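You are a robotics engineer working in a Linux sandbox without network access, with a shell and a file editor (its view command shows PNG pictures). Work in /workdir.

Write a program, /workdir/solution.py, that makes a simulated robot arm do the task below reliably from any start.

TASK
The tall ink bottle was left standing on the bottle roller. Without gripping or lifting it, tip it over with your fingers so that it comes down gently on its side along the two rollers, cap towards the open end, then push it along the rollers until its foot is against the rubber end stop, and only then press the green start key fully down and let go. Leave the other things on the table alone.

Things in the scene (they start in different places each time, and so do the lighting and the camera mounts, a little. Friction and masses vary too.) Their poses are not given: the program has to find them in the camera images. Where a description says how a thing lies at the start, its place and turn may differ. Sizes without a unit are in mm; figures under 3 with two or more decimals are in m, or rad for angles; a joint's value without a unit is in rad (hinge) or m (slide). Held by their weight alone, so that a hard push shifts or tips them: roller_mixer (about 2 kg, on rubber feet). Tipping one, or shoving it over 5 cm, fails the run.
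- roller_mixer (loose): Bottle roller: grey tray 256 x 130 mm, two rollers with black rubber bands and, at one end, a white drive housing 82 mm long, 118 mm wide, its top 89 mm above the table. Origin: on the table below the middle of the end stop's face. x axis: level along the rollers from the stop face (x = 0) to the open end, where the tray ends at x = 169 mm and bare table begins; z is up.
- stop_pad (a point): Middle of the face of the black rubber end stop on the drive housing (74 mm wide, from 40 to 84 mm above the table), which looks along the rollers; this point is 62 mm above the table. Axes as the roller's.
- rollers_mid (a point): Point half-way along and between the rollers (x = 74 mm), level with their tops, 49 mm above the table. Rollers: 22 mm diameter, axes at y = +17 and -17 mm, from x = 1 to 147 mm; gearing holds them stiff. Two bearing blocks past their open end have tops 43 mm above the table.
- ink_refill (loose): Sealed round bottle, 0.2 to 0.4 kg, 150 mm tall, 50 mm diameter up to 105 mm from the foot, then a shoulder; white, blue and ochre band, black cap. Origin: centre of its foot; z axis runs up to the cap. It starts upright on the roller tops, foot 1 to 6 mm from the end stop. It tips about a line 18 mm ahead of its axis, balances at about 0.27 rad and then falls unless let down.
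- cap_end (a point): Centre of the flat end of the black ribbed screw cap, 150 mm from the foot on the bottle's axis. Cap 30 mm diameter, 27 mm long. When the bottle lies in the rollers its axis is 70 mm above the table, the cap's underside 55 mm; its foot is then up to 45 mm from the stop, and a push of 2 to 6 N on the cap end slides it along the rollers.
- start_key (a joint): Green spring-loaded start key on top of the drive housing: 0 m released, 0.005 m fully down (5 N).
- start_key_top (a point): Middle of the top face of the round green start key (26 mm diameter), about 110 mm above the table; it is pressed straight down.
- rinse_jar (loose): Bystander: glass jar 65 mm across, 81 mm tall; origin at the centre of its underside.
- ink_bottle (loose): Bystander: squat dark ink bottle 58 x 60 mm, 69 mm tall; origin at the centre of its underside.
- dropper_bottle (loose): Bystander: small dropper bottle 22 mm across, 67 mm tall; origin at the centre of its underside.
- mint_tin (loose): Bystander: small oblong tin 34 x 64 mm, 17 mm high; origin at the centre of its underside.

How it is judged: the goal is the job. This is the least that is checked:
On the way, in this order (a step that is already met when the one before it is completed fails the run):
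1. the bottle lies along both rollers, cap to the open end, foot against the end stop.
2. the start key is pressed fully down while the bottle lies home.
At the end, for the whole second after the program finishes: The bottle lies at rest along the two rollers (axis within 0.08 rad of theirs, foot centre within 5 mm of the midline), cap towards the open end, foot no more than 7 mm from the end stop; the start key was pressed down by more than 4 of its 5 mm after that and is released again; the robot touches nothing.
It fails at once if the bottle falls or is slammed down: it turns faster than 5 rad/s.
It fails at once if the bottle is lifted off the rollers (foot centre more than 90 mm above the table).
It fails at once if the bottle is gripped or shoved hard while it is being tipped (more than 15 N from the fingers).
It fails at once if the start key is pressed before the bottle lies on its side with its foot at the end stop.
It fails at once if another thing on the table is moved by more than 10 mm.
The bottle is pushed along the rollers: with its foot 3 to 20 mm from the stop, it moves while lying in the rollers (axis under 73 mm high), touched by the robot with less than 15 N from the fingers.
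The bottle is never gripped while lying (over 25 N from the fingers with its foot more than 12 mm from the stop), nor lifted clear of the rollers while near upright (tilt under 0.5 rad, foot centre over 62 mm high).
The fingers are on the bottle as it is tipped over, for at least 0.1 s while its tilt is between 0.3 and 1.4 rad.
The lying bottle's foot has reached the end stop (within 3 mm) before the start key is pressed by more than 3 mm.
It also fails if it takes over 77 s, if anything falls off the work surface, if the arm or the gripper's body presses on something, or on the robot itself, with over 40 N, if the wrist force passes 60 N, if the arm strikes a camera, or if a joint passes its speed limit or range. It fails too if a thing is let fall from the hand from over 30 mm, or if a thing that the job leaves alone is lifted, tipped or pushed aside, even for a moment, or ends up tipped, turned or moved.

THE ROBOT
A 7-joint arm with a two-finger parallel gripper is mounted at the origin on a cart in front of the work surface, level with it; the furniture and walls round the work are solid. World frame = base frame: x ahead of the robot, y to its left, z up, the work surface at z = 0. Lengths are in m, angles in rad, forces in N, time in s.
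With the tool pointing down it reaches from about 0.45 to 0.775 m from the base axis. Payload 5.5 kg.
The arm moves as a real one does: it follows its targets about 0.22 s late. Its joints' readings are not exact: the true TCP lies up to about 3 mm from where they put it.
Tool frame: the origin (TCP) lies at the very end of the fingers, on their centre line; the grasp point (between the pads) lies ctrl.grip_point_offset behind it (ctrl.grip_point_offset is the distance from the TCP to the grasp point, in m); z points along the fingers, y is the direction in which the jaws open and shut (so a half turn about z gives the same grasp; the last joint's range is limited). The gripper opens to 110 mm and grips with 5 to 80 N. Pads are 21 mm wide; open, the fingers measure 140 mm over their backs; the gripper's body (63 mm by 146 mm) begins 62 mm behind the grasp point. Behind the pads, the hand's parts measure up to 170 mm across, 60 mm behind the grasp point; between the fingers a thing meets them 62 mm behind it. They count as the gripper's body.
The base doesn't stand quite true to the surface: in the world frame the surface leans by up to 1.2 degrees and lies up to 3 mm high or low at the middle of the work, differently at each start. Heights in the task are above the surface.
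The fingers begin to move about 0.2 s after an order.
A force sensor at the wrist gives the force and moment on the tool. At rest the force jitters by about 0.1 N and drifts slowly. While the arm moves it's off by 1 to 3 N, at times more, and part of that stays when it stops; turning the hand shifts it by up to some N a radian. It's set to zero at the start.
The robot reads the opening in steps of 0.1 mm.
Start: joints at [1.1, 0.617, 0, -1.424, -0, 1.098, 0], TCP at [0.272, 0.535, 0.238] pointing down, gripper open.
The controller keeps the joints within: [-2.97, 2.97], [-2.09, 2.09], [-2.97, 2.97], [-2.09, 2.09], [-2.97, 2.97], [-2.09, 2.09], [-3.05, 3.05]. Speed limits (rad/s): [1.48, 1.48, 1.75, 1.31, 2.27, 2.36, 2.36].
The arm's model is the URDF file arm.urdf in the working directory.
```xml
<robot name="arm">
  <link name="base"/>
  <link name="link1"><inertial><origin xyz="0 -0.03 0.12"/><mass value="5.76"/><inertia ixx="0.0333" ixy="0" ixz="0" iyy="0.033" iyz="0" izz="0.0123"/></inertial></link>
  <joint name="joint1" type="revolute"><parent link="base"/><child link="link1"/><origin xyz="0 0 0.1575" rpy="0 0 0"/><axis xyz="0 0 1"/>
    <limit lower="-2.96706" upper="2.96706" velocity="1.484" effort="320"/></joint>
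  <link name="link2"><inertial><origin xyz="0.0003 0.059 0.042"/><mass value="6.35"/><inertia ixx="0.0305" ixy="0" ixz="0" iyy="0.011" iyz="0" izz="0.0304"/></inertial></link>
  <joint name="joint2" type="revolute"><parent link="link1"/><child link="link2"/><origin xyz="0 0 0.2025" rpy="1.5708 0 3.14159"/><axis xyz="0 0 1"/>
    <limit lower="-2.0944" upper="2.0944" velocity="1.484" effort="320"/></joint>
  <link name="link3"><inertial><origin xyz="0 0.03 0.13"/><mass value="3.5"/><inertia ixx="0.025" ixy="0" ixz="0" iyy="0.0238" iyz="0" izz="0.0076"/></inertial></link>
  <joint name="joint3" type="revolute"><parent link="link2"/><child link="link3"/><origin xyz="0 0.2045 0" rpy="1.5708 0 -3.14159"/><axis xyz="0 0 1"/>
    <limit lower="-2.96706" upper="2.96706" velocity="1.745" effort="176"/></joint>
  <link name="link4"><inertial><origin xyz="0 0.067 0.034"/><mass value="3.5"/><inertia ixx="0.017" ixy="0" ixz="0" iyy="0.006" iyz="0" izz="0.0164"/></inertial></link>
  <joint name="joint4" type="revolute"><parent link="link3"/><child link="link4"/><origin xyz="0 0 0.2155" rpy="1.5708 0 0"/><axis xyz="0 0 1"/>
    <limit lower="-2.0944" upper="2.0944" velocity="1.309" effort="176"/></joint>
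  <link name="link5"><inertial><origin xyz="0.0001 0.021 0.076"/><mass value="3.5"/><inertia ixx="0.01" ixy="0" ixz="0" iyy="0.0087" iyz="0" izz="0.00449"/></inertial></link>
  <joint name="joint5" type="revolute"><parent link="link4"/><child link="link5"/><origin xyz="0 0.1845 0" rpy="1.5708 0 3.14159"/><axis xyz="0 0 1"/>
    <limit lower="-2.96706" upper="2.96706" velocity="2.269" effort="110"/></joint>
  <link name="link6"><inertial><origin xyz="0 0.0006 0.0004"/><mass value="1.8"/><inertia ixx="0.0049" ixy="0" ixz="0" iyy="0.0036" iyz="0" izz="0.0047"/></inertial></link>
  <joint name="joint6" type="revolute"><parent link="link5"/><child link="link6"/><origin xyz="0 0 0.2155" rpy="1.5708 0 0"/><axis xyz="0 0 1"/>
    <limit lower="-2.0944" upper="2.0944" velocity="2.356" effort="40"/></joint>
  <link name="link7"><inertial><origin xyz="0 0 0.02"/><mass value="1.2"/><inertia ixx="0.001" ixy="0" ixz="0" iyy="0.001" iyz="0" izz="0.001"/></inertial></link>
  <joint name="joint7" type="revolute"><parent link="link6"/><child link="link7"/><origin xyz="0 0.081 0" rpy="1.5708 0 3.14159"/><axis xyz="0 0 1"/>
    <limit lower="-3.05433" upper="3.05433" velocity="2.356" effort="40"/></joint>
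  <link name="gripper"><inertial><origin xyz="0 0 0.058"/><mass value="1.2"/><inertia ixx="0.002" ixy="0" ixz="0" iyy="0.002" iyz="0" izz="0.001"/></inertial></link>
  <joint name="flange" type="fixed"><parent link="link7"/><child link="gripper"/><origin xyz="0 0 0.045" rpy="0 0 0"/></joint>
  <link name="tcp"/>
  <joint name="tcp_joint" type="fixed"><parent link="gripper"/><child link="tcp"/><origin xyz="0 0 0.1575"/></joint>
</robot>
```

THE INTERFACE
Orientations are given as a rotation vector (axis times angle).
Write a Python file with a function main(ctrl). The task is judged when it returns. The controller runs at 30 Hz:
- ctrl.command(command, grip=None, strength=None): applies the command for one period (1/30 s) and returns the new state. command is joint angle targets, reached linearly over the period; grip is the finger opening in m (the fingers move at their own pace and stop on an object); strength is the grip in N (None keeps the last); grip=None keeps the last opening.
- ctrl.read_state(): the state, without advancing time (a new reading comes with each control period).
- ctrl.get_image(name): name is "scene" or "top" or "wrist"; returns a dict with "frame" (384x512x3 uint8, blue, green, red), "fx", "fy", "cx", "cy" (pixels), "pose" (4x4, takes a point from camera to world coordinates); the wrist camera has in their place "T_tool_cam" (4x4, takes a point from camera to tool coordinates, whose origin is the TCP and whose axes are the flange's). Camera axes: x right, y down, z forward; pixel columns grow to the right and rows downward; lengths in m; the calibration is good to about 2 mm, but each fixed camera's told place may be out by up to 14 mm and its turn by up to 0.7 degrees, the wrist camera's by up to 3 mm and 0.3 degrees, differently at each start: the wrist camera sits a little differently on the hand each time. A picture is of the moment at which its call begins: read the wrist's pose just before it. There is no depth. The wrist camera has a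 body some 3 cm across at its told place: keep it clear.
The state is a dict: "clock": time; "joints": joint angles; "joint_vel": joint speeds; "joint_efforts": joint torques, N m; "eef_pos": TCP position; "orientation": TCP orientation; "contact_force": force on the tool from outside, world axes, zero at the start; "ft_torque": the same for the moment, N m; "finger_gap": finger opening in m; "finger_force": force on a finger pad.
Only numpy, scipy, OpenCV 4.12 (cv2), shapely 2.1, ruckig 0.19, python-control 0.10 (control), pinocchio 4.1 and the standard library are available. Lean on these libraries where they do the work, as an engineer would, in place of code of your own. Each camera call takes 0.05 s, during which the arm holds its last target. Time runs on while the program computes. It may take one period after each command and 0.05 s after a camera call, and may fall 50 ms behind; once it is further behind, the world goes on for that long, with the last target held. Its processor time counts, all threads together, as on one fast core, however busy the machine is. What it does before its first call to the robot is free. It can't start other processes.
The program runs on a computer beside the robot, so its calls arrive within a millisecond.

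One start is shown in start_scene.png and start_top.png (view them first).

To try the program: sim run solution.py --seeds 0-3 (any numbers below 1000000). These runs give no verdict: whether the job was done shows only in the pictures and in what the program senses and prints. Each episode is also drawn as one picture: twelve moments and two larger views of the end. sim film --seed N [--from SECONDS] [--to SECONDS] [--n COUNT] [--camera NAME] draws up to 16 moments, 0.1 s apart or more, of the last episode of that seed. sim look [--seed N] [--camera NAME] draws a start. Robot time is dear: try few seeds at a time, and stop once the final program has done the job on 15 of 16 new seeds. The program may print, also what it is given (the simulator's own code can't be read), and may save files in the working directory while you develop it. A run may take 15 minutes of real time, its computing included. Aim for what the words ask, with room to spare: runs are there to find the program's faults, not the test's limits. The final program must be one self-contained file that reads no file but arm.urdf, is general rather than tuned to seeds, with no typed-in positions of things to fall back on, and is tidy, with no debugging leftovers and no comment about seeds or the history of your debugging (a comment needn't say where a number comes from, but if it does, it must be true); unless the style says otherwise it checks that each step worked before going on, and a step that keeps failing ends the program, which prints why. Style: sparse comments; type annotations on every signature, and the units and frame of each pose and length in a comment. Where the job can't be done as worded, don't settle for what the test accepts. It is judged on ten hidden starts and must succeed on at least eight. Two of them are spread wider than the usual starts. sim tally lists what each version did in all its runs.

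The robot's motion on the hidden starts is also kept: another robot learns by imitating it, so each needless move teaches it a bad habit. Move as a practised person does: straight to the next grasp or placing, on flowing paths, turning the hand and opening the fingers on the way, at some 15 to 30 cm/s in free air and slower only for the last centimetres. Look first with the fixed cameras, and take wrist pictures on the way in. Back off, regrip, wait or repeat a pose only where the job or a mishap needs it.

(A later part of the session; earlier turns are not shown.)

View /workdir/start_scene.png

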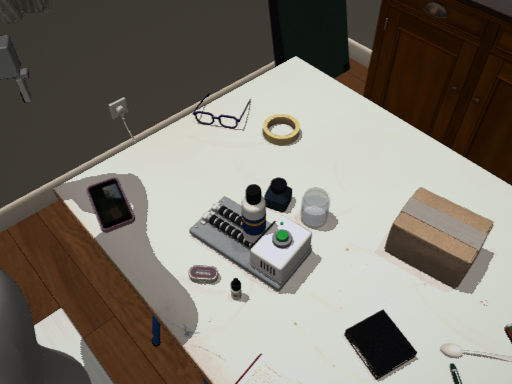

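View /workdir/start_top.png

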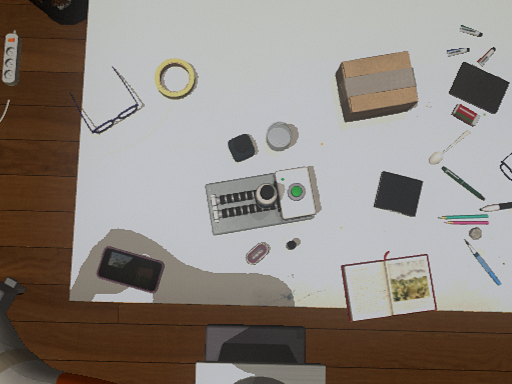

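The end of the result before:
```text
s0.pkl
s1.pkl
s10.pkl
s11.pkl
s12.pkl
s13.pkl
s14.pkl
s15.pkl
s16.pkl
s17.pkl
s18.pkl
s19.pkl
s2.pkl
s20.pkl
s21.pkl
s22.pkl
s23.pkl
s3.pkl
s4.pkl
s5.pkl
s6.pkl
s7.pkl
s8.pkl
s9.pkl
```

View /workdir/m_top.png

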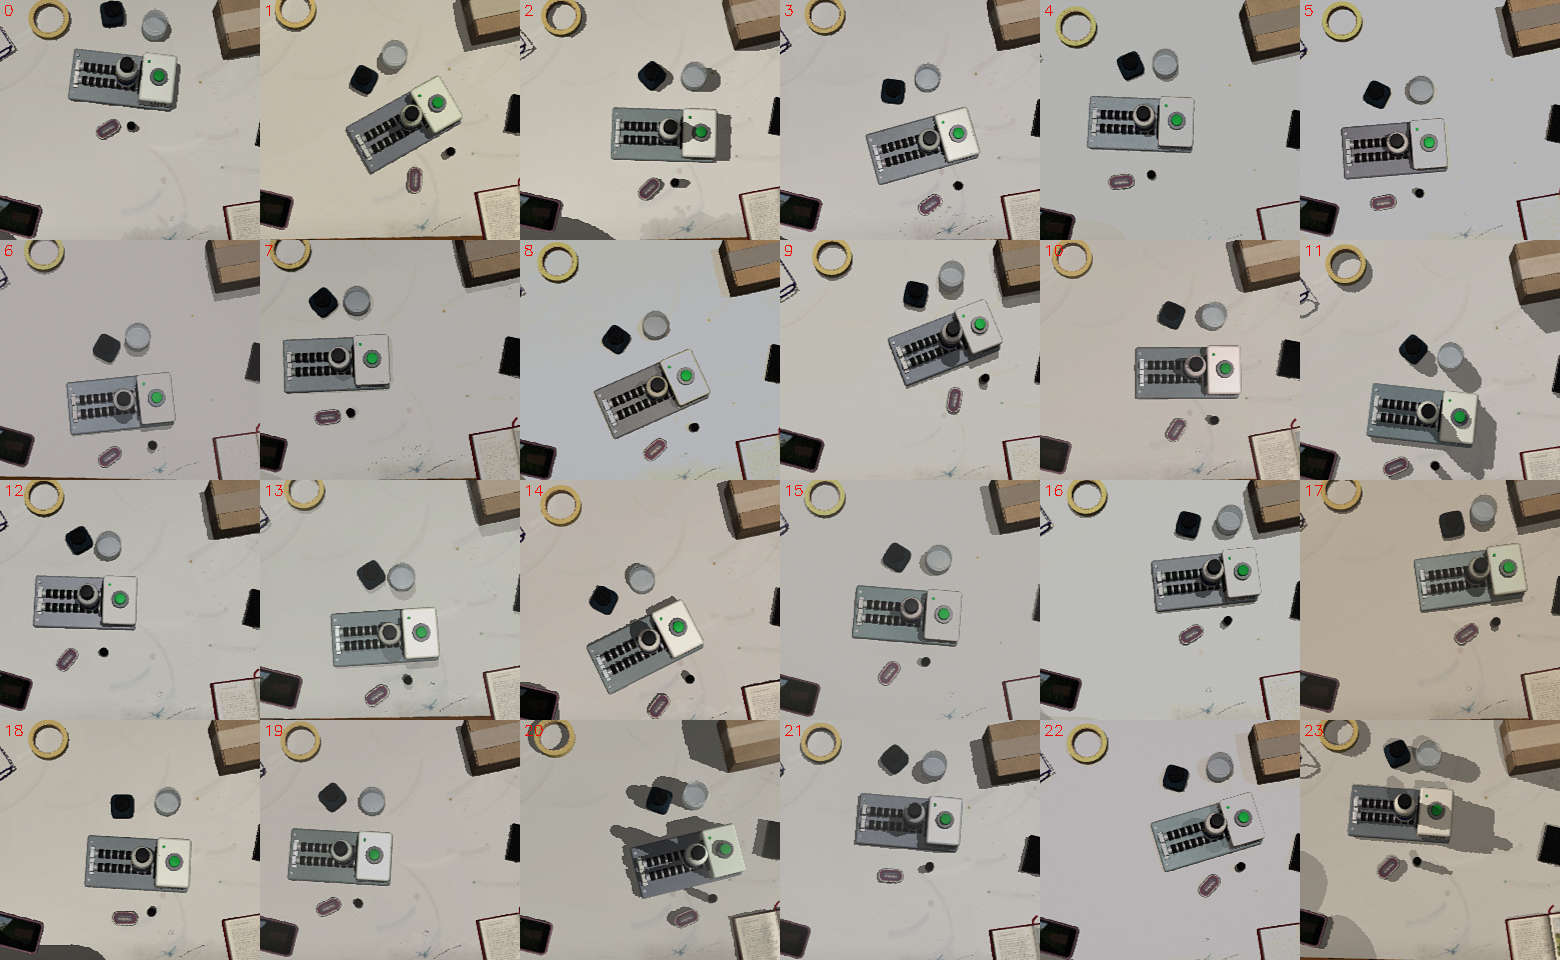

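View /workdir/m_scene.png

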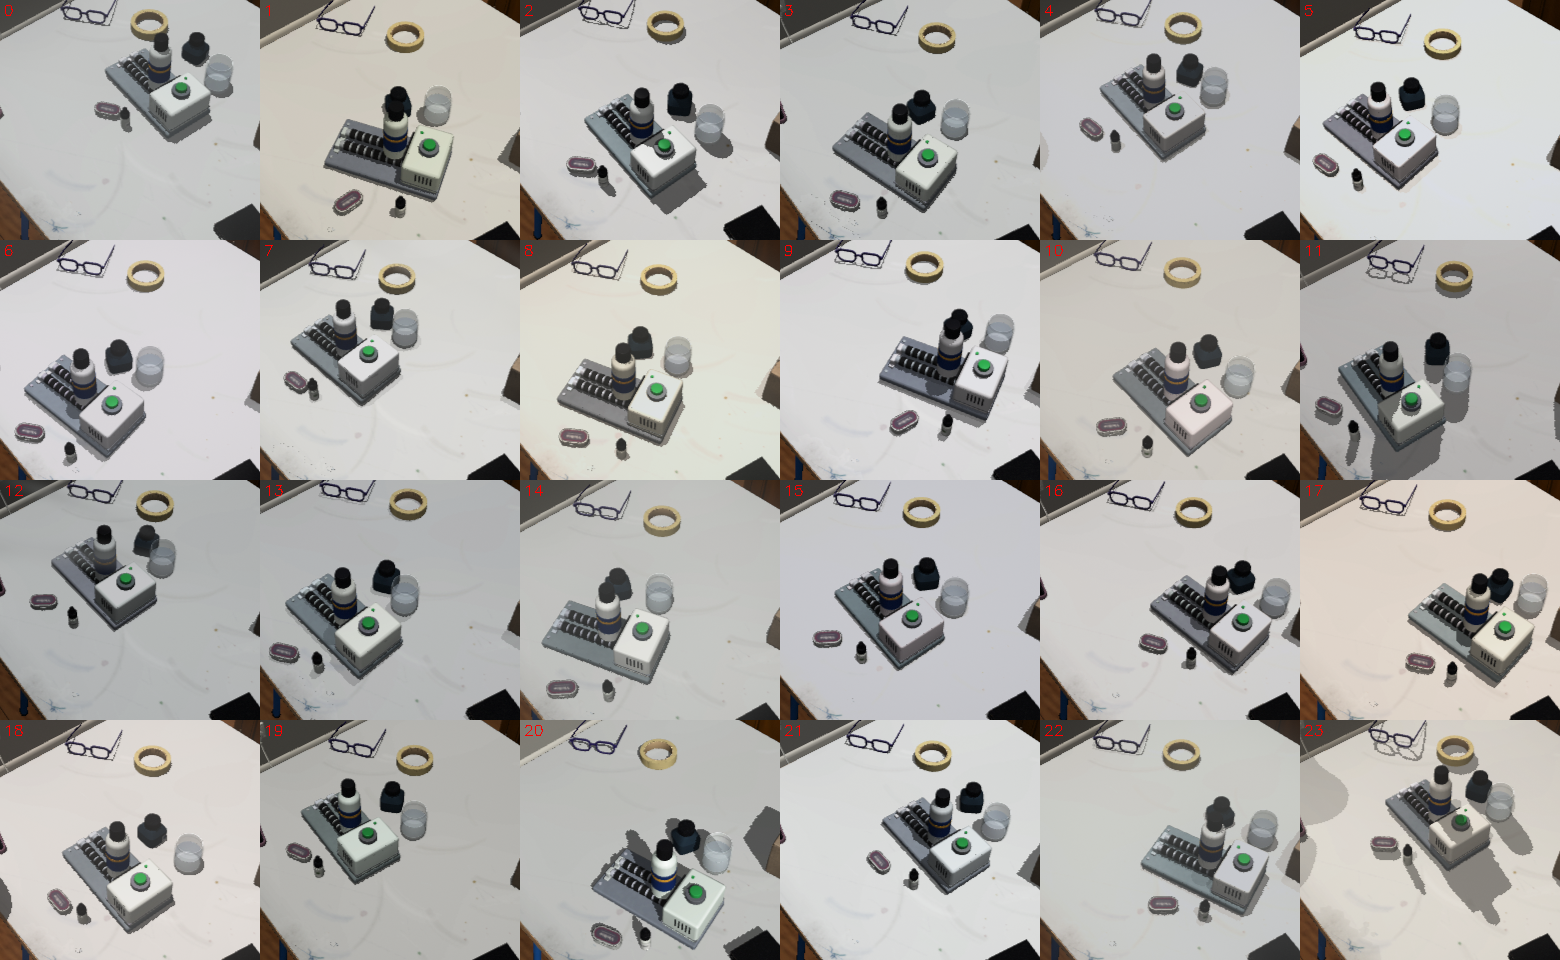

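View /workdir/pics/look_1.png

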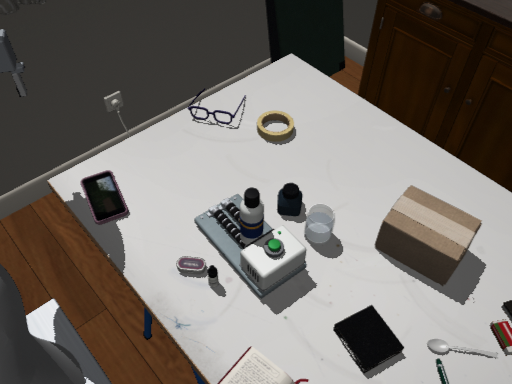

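```bash
cd /workdir; cat > base.py <<'E'
import numpy as np, cv2, pickle, pinocchio as pin
from scipy.spatial.transform import Rotation as Rot
M=pin.buildModelFromUrdf('arm.urdf'); D=M.createData(); F=M.getFrameId('tcp')
def fk(q):
    pin.framesForwardKinematics(M,D,q); return D.oMf[F].homogeneous.copy()
def ik(T,q,n=30):
    q=q.copy()
    for i in range(n):
        C=fk(q); e=np.r_[T[:3,3]-C[:3,3],pin.log3(T[:3,:3]@C[:3,:3].T)]
        if np.abs(e).max()<1e-5: break
        J=pin.computeFrameJacobian(M,D,q,F,pin.LOCAL_WORLD_ALIGNED)
        d=J.T@np.linalg.solve(J@J.T+1e-4*np.eye(6),e); q+=d*min(1,.3/np.abs(d).max())
    return q,np.abs(e).max()
def proj(im,P):
    T=im['pose']; c=(P-T[:3,3])@T[:3,:3]
    return np.stack([im['fx']*c[...,0]/c[...,2]+im['cx'],im['fy']*c[...,1]/c[...,2]+im['cy']],-1)
def back(im,uv,z):
    T=im['pose']; d=T[:3,:3]@[(uv[0]-im['cx'])/im['fx'],(uv[1]-im['cy'])/im['fy'],1]
    return T[:3,3]+d*(z-T[2,3])/d[2]
def greens(im):
    h=cv2.cvtColor(im['frame'],cv2.COLOR_BGR2HSV); m=cv2.inRange(h,(50,110,35),(85,255,255))
    n,l,st,c=cv2.connectedComponentsWithStats(m)
    return [(st[i],c[i]) for i in range(1,n) if st[i,4]>40 and st[i,4]>.55*max(st[i,2:4])**2]
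def coarse(top):
    g=max(greens(top),key=lambda a:a[0][4]); k=back(top,g[1],.11)
    gr=cv2.cvtColor(top['frame'],cv2.COLOR_BGR2GRAY).astype(np.float32)
    best=[]
    xs=np.linspace(.11,.185,30)
    for a in np.radians(np.arange(0,360,.5)):
        R=Rot.from_euler('z',a).as_matrix()
        def v(y,z):
            uv=proj(top,np.c_[xs,xs*0+y,xs*0+z-.11]@R.T+k).astype(np.float32)
            return np.log(cv2.remap(gr,uv[None,:,0],uv[None,:,1],1)+10).mean()
        best.append((min(v(.045,.02),v(-.045,.02))-max(v(.017,.049),v(-.017,.049)),a))
    return k,max(best)
E
cat > t1.py <<'E'
from base import *
for s in range(24):
    d=pickle.load(open(f'd/s{s}.pkl','rb')); k,(sc,a)=coarse(d['top'])
    print(s,k.round(3),np.degrees(a).round(1),round(sc,2),len(greens(d['top'])),[(back(d['scene'],g[1],.11)-k).round(3)[:2] for g in greens(d['scene'])])
E
python3 t1.py
cat base.py > ex.py; cat >> ex.py <<'E'
def main(ctrl):
    top=ctrl.get_image('top'); k,(sc,a)=coarse(top)
    R=Rot.from_euler('z',a).as_matrix(); q=ctrl.read_state()['joints']; out=[]
    B=np.array([[0,1,0],[1,0,0],[0,0,-1.]])
    for p,phi,psi,g in [((.25,0,.26),10,0,.11),((.15,0,.26),10,10,.06),((.07,0,.24),10,20,.045),((.07,0.03,.24),0,0,.0),((.25,0,.12),50,20,.045)]:
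        T=np.eye(4); T[:3,3]=R@p+[k[0],k[1],0]; T[:3,:3]=R@Rot.from_euler('YX',[phi,-psi],degrees=True).as_matrix()@B
        q1,e=ik(T,q); n=int(max(25,np.abs(q1-q).max()*60))
        for i in range(n+15):
            s=min(1,(i+1)/n); s=s*s*(3-2*s); st=ctrl.command(q+(q1-q)*s,g)
        q=q1; w=ctrl.get_image('wrist'); w['pose']=fk(st['joints'])@w['T_tool_cam']; w['scene']=ctrl.get_image('scene'); out.append(w)
        print(e,q.round(2),(fk(st['joints'])[:3,3]-st['eef_pos']).round(4),(T[:3,3]-st['eef_pos']).round(4),st['contact_force'].round(2),st['finger_force'],st['finger_gap'])
    pickle.dump((k,a,out),open(f'd/ex_{int(k[0]*1000)}.pkl','wb'))
E
sim run ex.py --seeds 2; ls d/ex*
```

```text
0 [ 0.702 -0.035  0.11 ] 86.5 1.21 1 [array([-0.007,  0.001])]
1 [ 0.593 -0.082  0.11 ] 121.5 1.16 1 [array([ 0.013, -0.021])]
2 [ 0.551 -0.096  0.11 ] 89.5 1.33 1 [array([-0.021,  0.005])]
3 [ 0.539 -0.097  0.11 ] 107.5 1.23 1 [array([-0.006,  0.008])]
4 [0.591 0.001 0.11 ] 88.5 1.39 1 [array([ 0.004, -0.   ])]
5 [0.53 0.02 0.11] 90.5 1.36 1 [array([-0.001, -0.005])]
6 [ 0.486 -0.056  0.11 ] 101.0 0.92 1 [array([0.007, 0.016])]
7 [0.575 0.038 0.11 ] 94.5 1.47 1 [array([-0.012,  0.001])]
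8 [ 0.549 -0.077  0.11 ] 115.5 1.26 1 [array([0.012, 0.001])]
9 [ 0.681 -0.123  0.11 ] 115.5 1.4 1 [array([-0.02 ,  0.002])]
10 [ 0.552 -0.126  0.11 ] 86.0 0.8 1 [array([0.009, 0.004])]
11 [ 0.454 -0.043  0.11 ] 87.5 1.3 1 [array([ 0.   , -0.011])]
12 [0.584 0.047 0.11 ] 92.0 1.44 1 [array([-0.001, -0.018])]
13 [ 0.502 -0.035  0.11 ] 90.0 0.82 1 [array([-0.016, -0.009])]
14 [ 0.53  -0.028  0.11 ] 112.5 1.38 1 [array([-0.002,  0.   ])]
15 [ 0.547 -0.045  0.11 ] 88.0 0.83 1 [array([-0.007, -0.016])]
16 [ 0.638 -0.157  0.11 ] 100.0 1.47 1 [array([0.008, 0.017])]
17 [ 0.625 -0.151  0.11 ] 100.0 0.99 1 [array([ 0.018, -0.001])]
18 [ 0.53  -0.062  0.11 ] 83.0 1.17 1 [array([ 0.002, -0.015])]
19 [0.559 0.068 0.11 ] 88.5 0.72 1 [array([-0.028, -0.015])]
20 [ 0.551 -0.184  0.11 ] 100.0 0.55 1 [array([0.007, 0.009])]
21 [ 0.668 -0.064  0.11 ] 90.0 0.84 1 [array([-0.004, -0.005])]
22 [ 0.653 -0.154  0.11 ] 104.5 1.37 1 [array([-0.016,  0.004])]
23 [ 0.645 -0.021  0.11 ] 89.5 1.03 1 [array([-0.002,  0.012])]
seed 2: stopped at 6.83 s: the force at the wrist passed 60 N (6.83 s)
  peaks (forces smoothed over 0.04 s; joint_speed as a share of its limit): {'wrist_N': 63.88, 'joint_speed': 0.49}
  printed:
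    8.38504213840352e-08 [ 0.62  0.61 -0.4  -1.44  0.06  1.18  0.26] [-0. -0. -0.] [ 0.0002 -0.0009  0.0001] [ 0.33 -0.62 -0.5 ] 0.0 0.11
    2.5877018594577805e-07 [ 0.55  0.46 -0.46 -1.69  0.    0.88  0.14] [-0.  0. -0.] [-0.     -0.0002 -0.    ] [ 0.06 -0.05 -0.13] 0.0 0.05995
    1.3077104810410578e-06 [ 0.44  0.39 -0.48 -1.9   0.    0.55 -0.  ] [-0.  0. -0.] [-0.     -0.0002 -0.    ] [ 0.08 -0.14  0.27] 0.0 0.04499
    9.970971714956534e-09 [ 0.22  0.48 -0.35 -1.68  0.19  1.02 -0.19] [-0.  0. -0.] [-0.0001  0.      0.    ] [ 0.08 -0.62  0.26] 0.0 0.00044
seed 2 drawn, picture: /workdir/pics/film_27_2.png
1 run
ls: cannot access 'd/ex*': No such file or directory
```

View /workdir/pics/film_27_2.png

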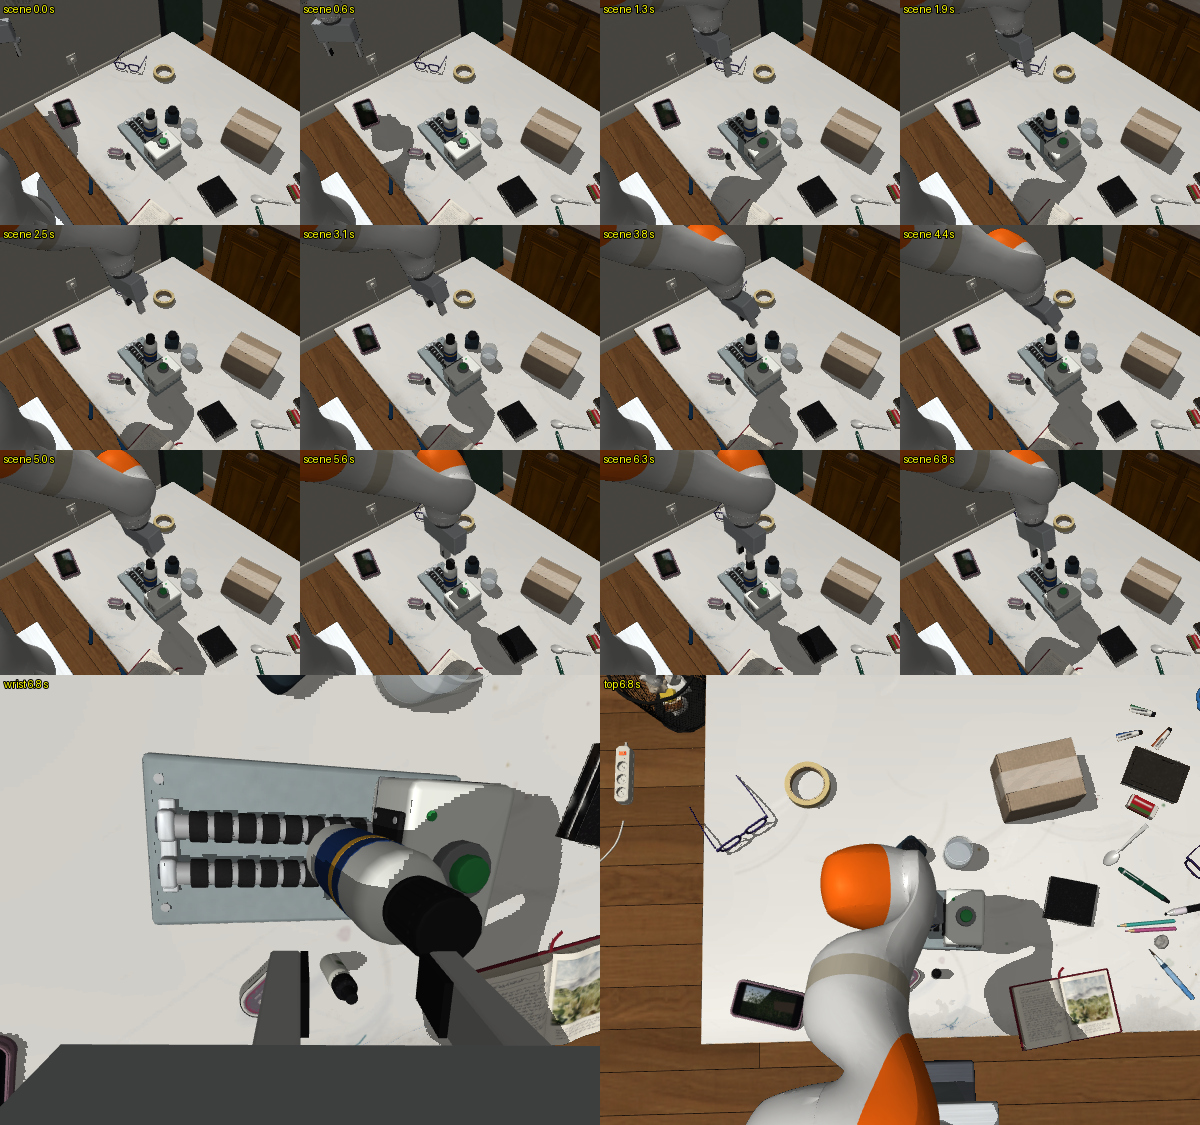

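```bash
cd /workdir; python3 - <<'E'
s=open('ex.py').read()
import re
s=re.sub(r"for p,phi,psi,g in .*","for p,phi,psi,g in [((.30,0.05,.26),10,10,.11),((.20,0.02,.26),10,10,.06),((.12,0,.25),10,15,.05),((.08,0,.23),10,15,.05),((.02,0.03,.25),0,0,.0),((.12,0.1,.25),0,35,.045)]:",s)
open('ex.py','w').write(s)
E
for s in 2 20 19 9; do sim run ex.py --seeds $s | head -3; mv d/ex_*.pkl d/e$s.pkl; done
cat > t2.py <<'E'
from base import *
rows=[]
for s in (2,20,19,9):
    k,a,o=pickle.load(open(f'd/e{s}.pkl','rb'))
    rows.append(np.hstack([w['frame'] for w in o[:4]]))
cv2.imwrite('v.png',np.vstack(rows))
k,a,o=pickle.load(open(f'd/e2.pkl','rb'))
cv2.imwrite('v2.png',np.vstack([cv2.resize(o[i]['frame'][:300],None,fx=3,fy=3,interpolation=cv2.INTER_CUBIC) for i in (2,5)]))
E
python3 t2.py
```

View /workdir/v.png

View /workdir/v2.png

```text
seed 2: ran (11.05 s)
  peaks (forces smoothed over 0.04 s; joint_speed as a share of its limit): {'wrist_N': 3.91, 'joint_speed': 0.43}
  printed:
seed 20: ran (11.14 s, 0.06 s of it while the program computed)
  peaks (forces smoothed over 0.04 s; joint_speed as a share of its limit): {'wrist_N': 3.76, 'joint_speed': 0.56}
  printed:
seed 19: ran (11.77 s, 0.05 s of it while the program computed)
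  peaks (forces smoothed over 0.04 s; joint_speed as a share of its limit): {'wrist_N': 1.53, 'joint_speed': 0.39}
  printed:
seed 9: ran (11.08 s)
  peaks (forces smoothed over 0.04 s; joint_speed as a share of its limit): {'wrist_N': 4.74, 'joint_speed': 0.57}
  printed:
```

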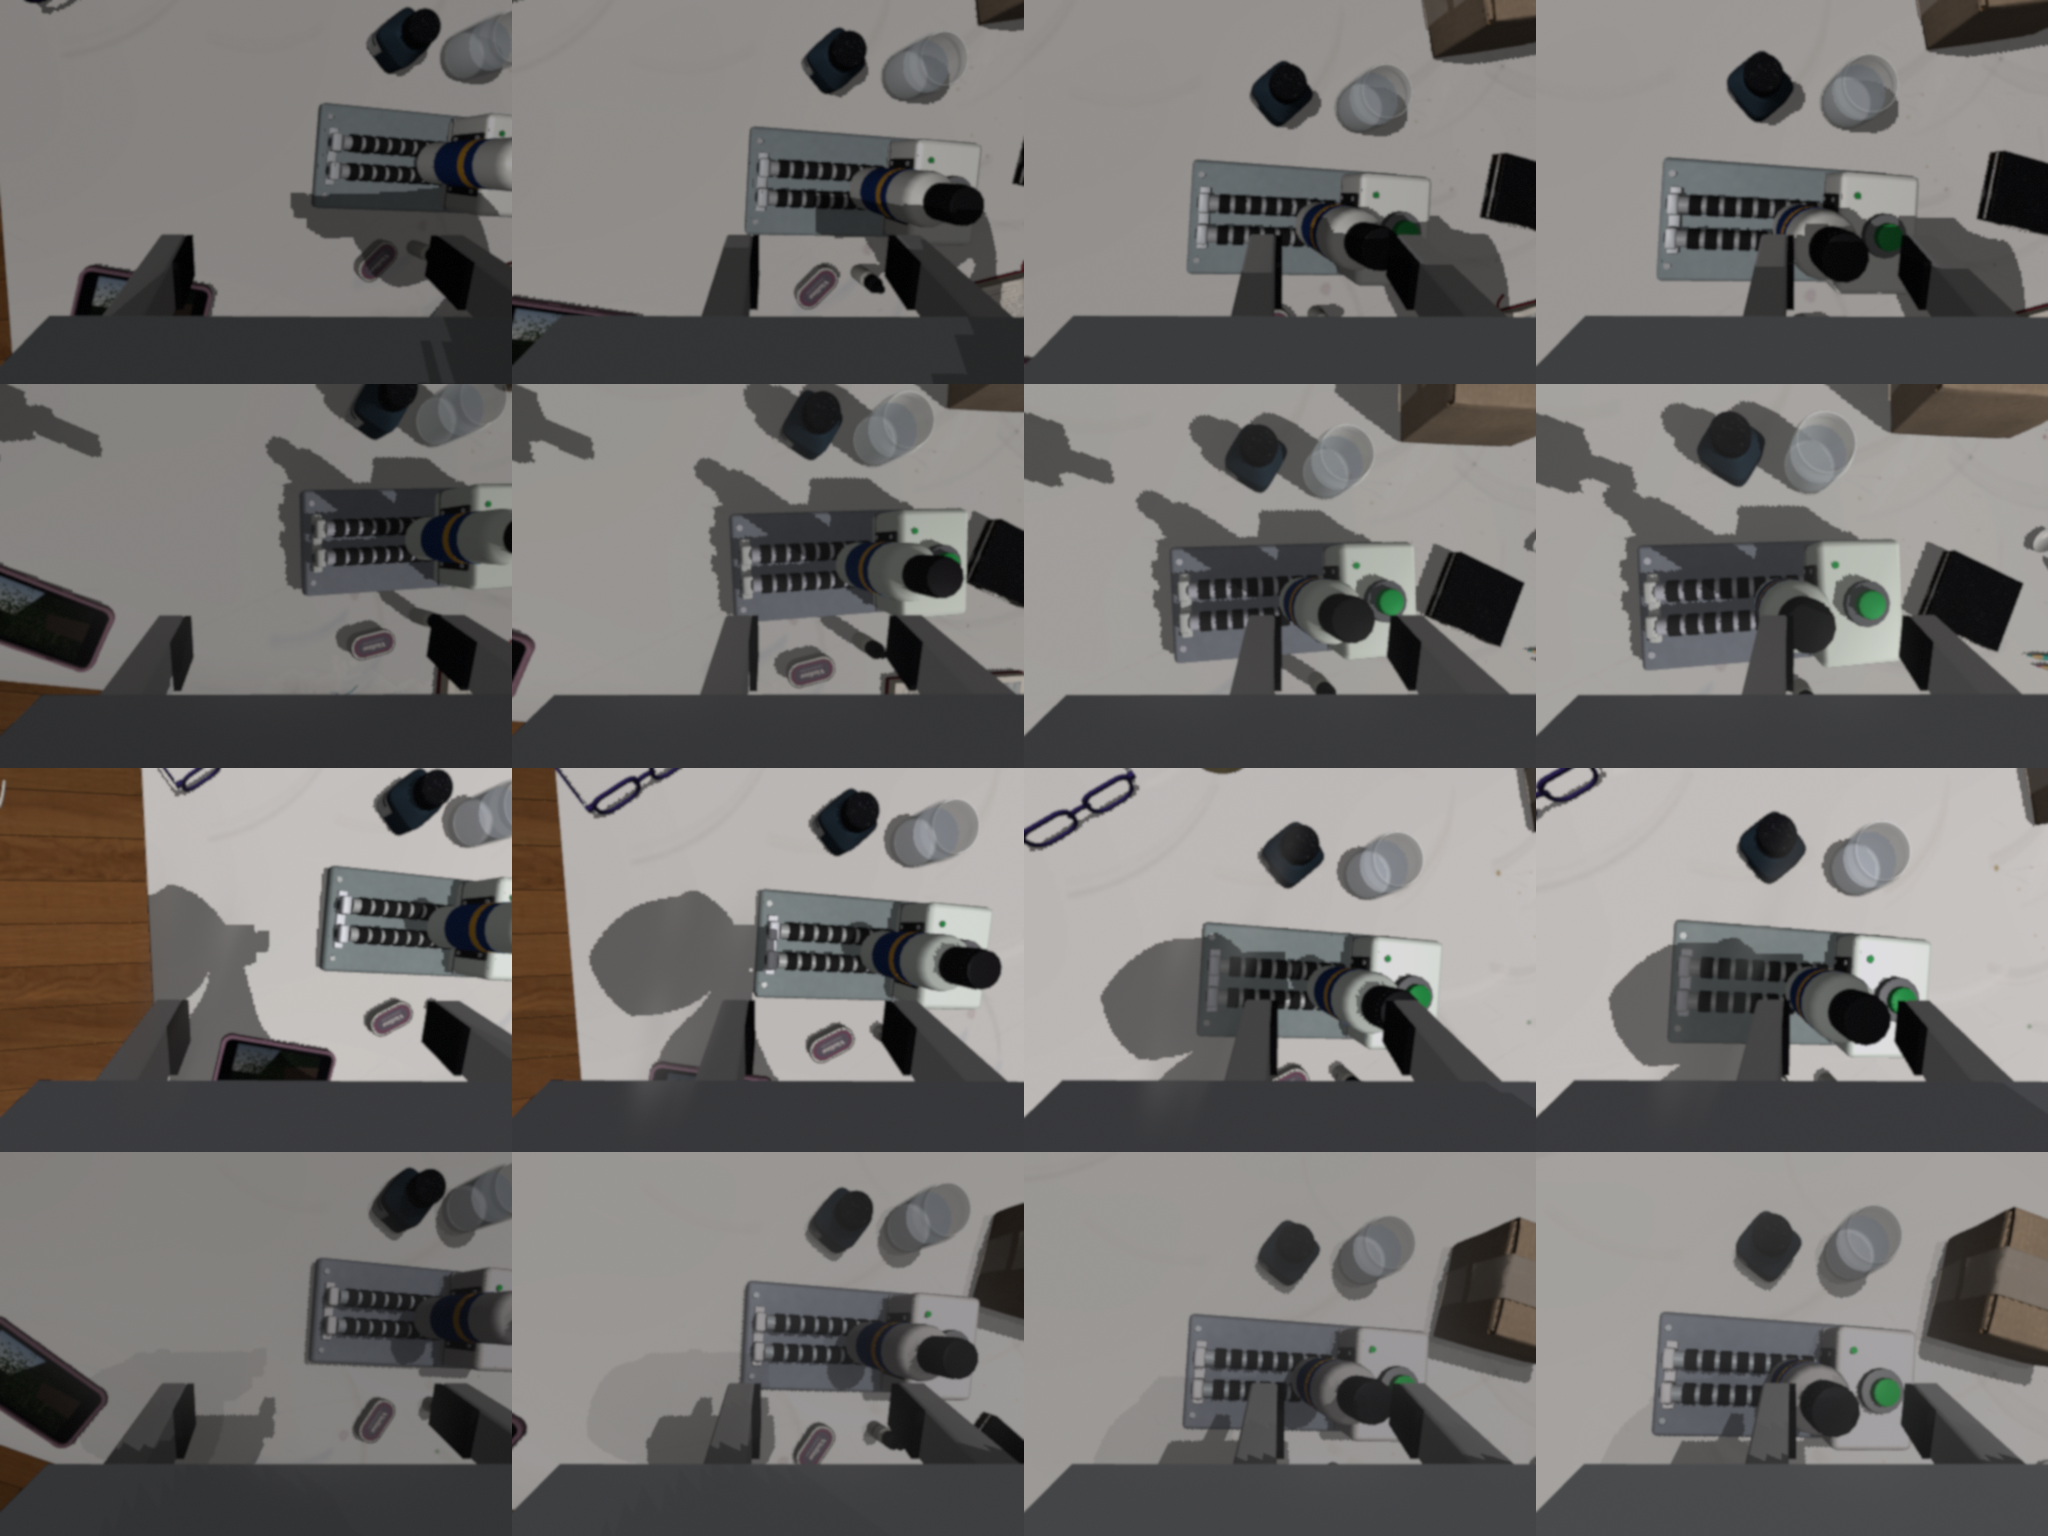

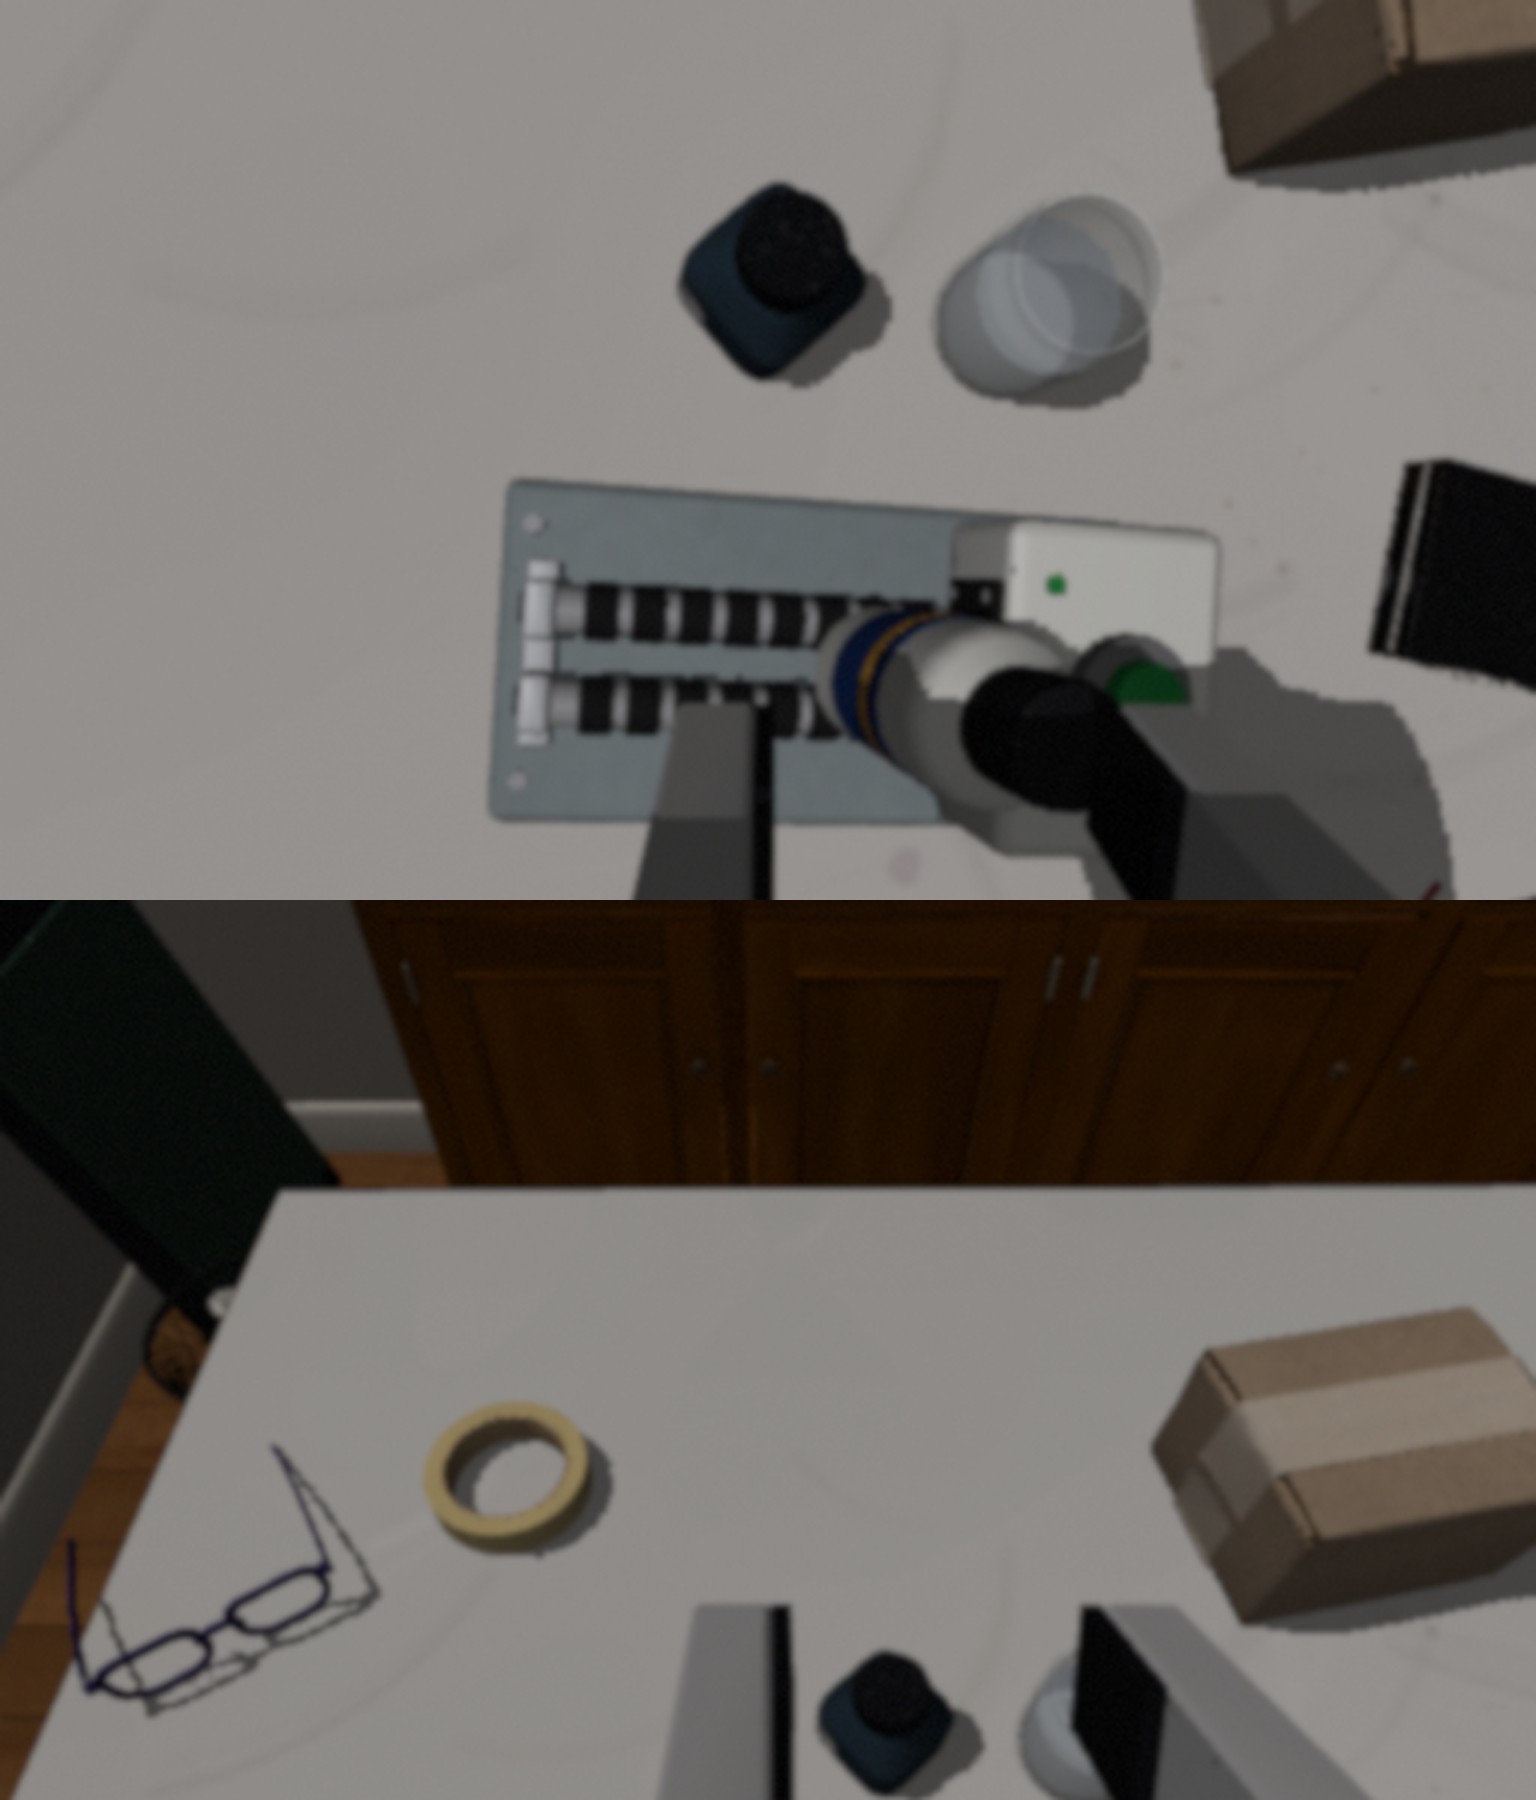

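```bash
cd /workdir; cat > t3.py <<'E'
from base import *
rows=[]
k,a,o=pickle.load(open(f'd/e9.pkl','rb'))
R=Rot.from_euler('z',a).as_matrix()
for i,z in ((1,.047),(4,.047),(4,.11)):
    X,Y=np.meshgrid(np.arange(-.08,.26,.00025),np.arange(.07,-.07,-.00025))
    P=np.stack([X,Y,X*0+z],-1)@R.T+[k[0],k[1],0]; uv=proj(o[i],P).astype(np.float32)
    im=cv2.convertScaleAbs(cv2.remap(o[i]['frame'],uv[...,0],uv[...,1],cv2.INTER_CUBIC),alpha=1.5)
    for x in range(-80,260,10):
        cv2.line(im,((x+80)*4,0),((x+80)*4,12),(0,0,255)); 
        if x%20==0: cv2.putText(im,str(x),((x+80)*4-10,26),0,.4,(0,0,255))
    rows.append(im)
cv2.imwrite('v.png',np.vstack(rows))
cv2.imwrite('v2.png',cv2.resize(np.vstack([np.hstack([pickle.load(open(f'd/e{s}.pkl','rb'))[2][4]['frame'] for s in ss]) for ss in ((2,20),(19,9))]),None,fx=1.6,fy=1.6))
E
python3 t3.py
```

View /workdir/v.png

View /workdir/v2.png

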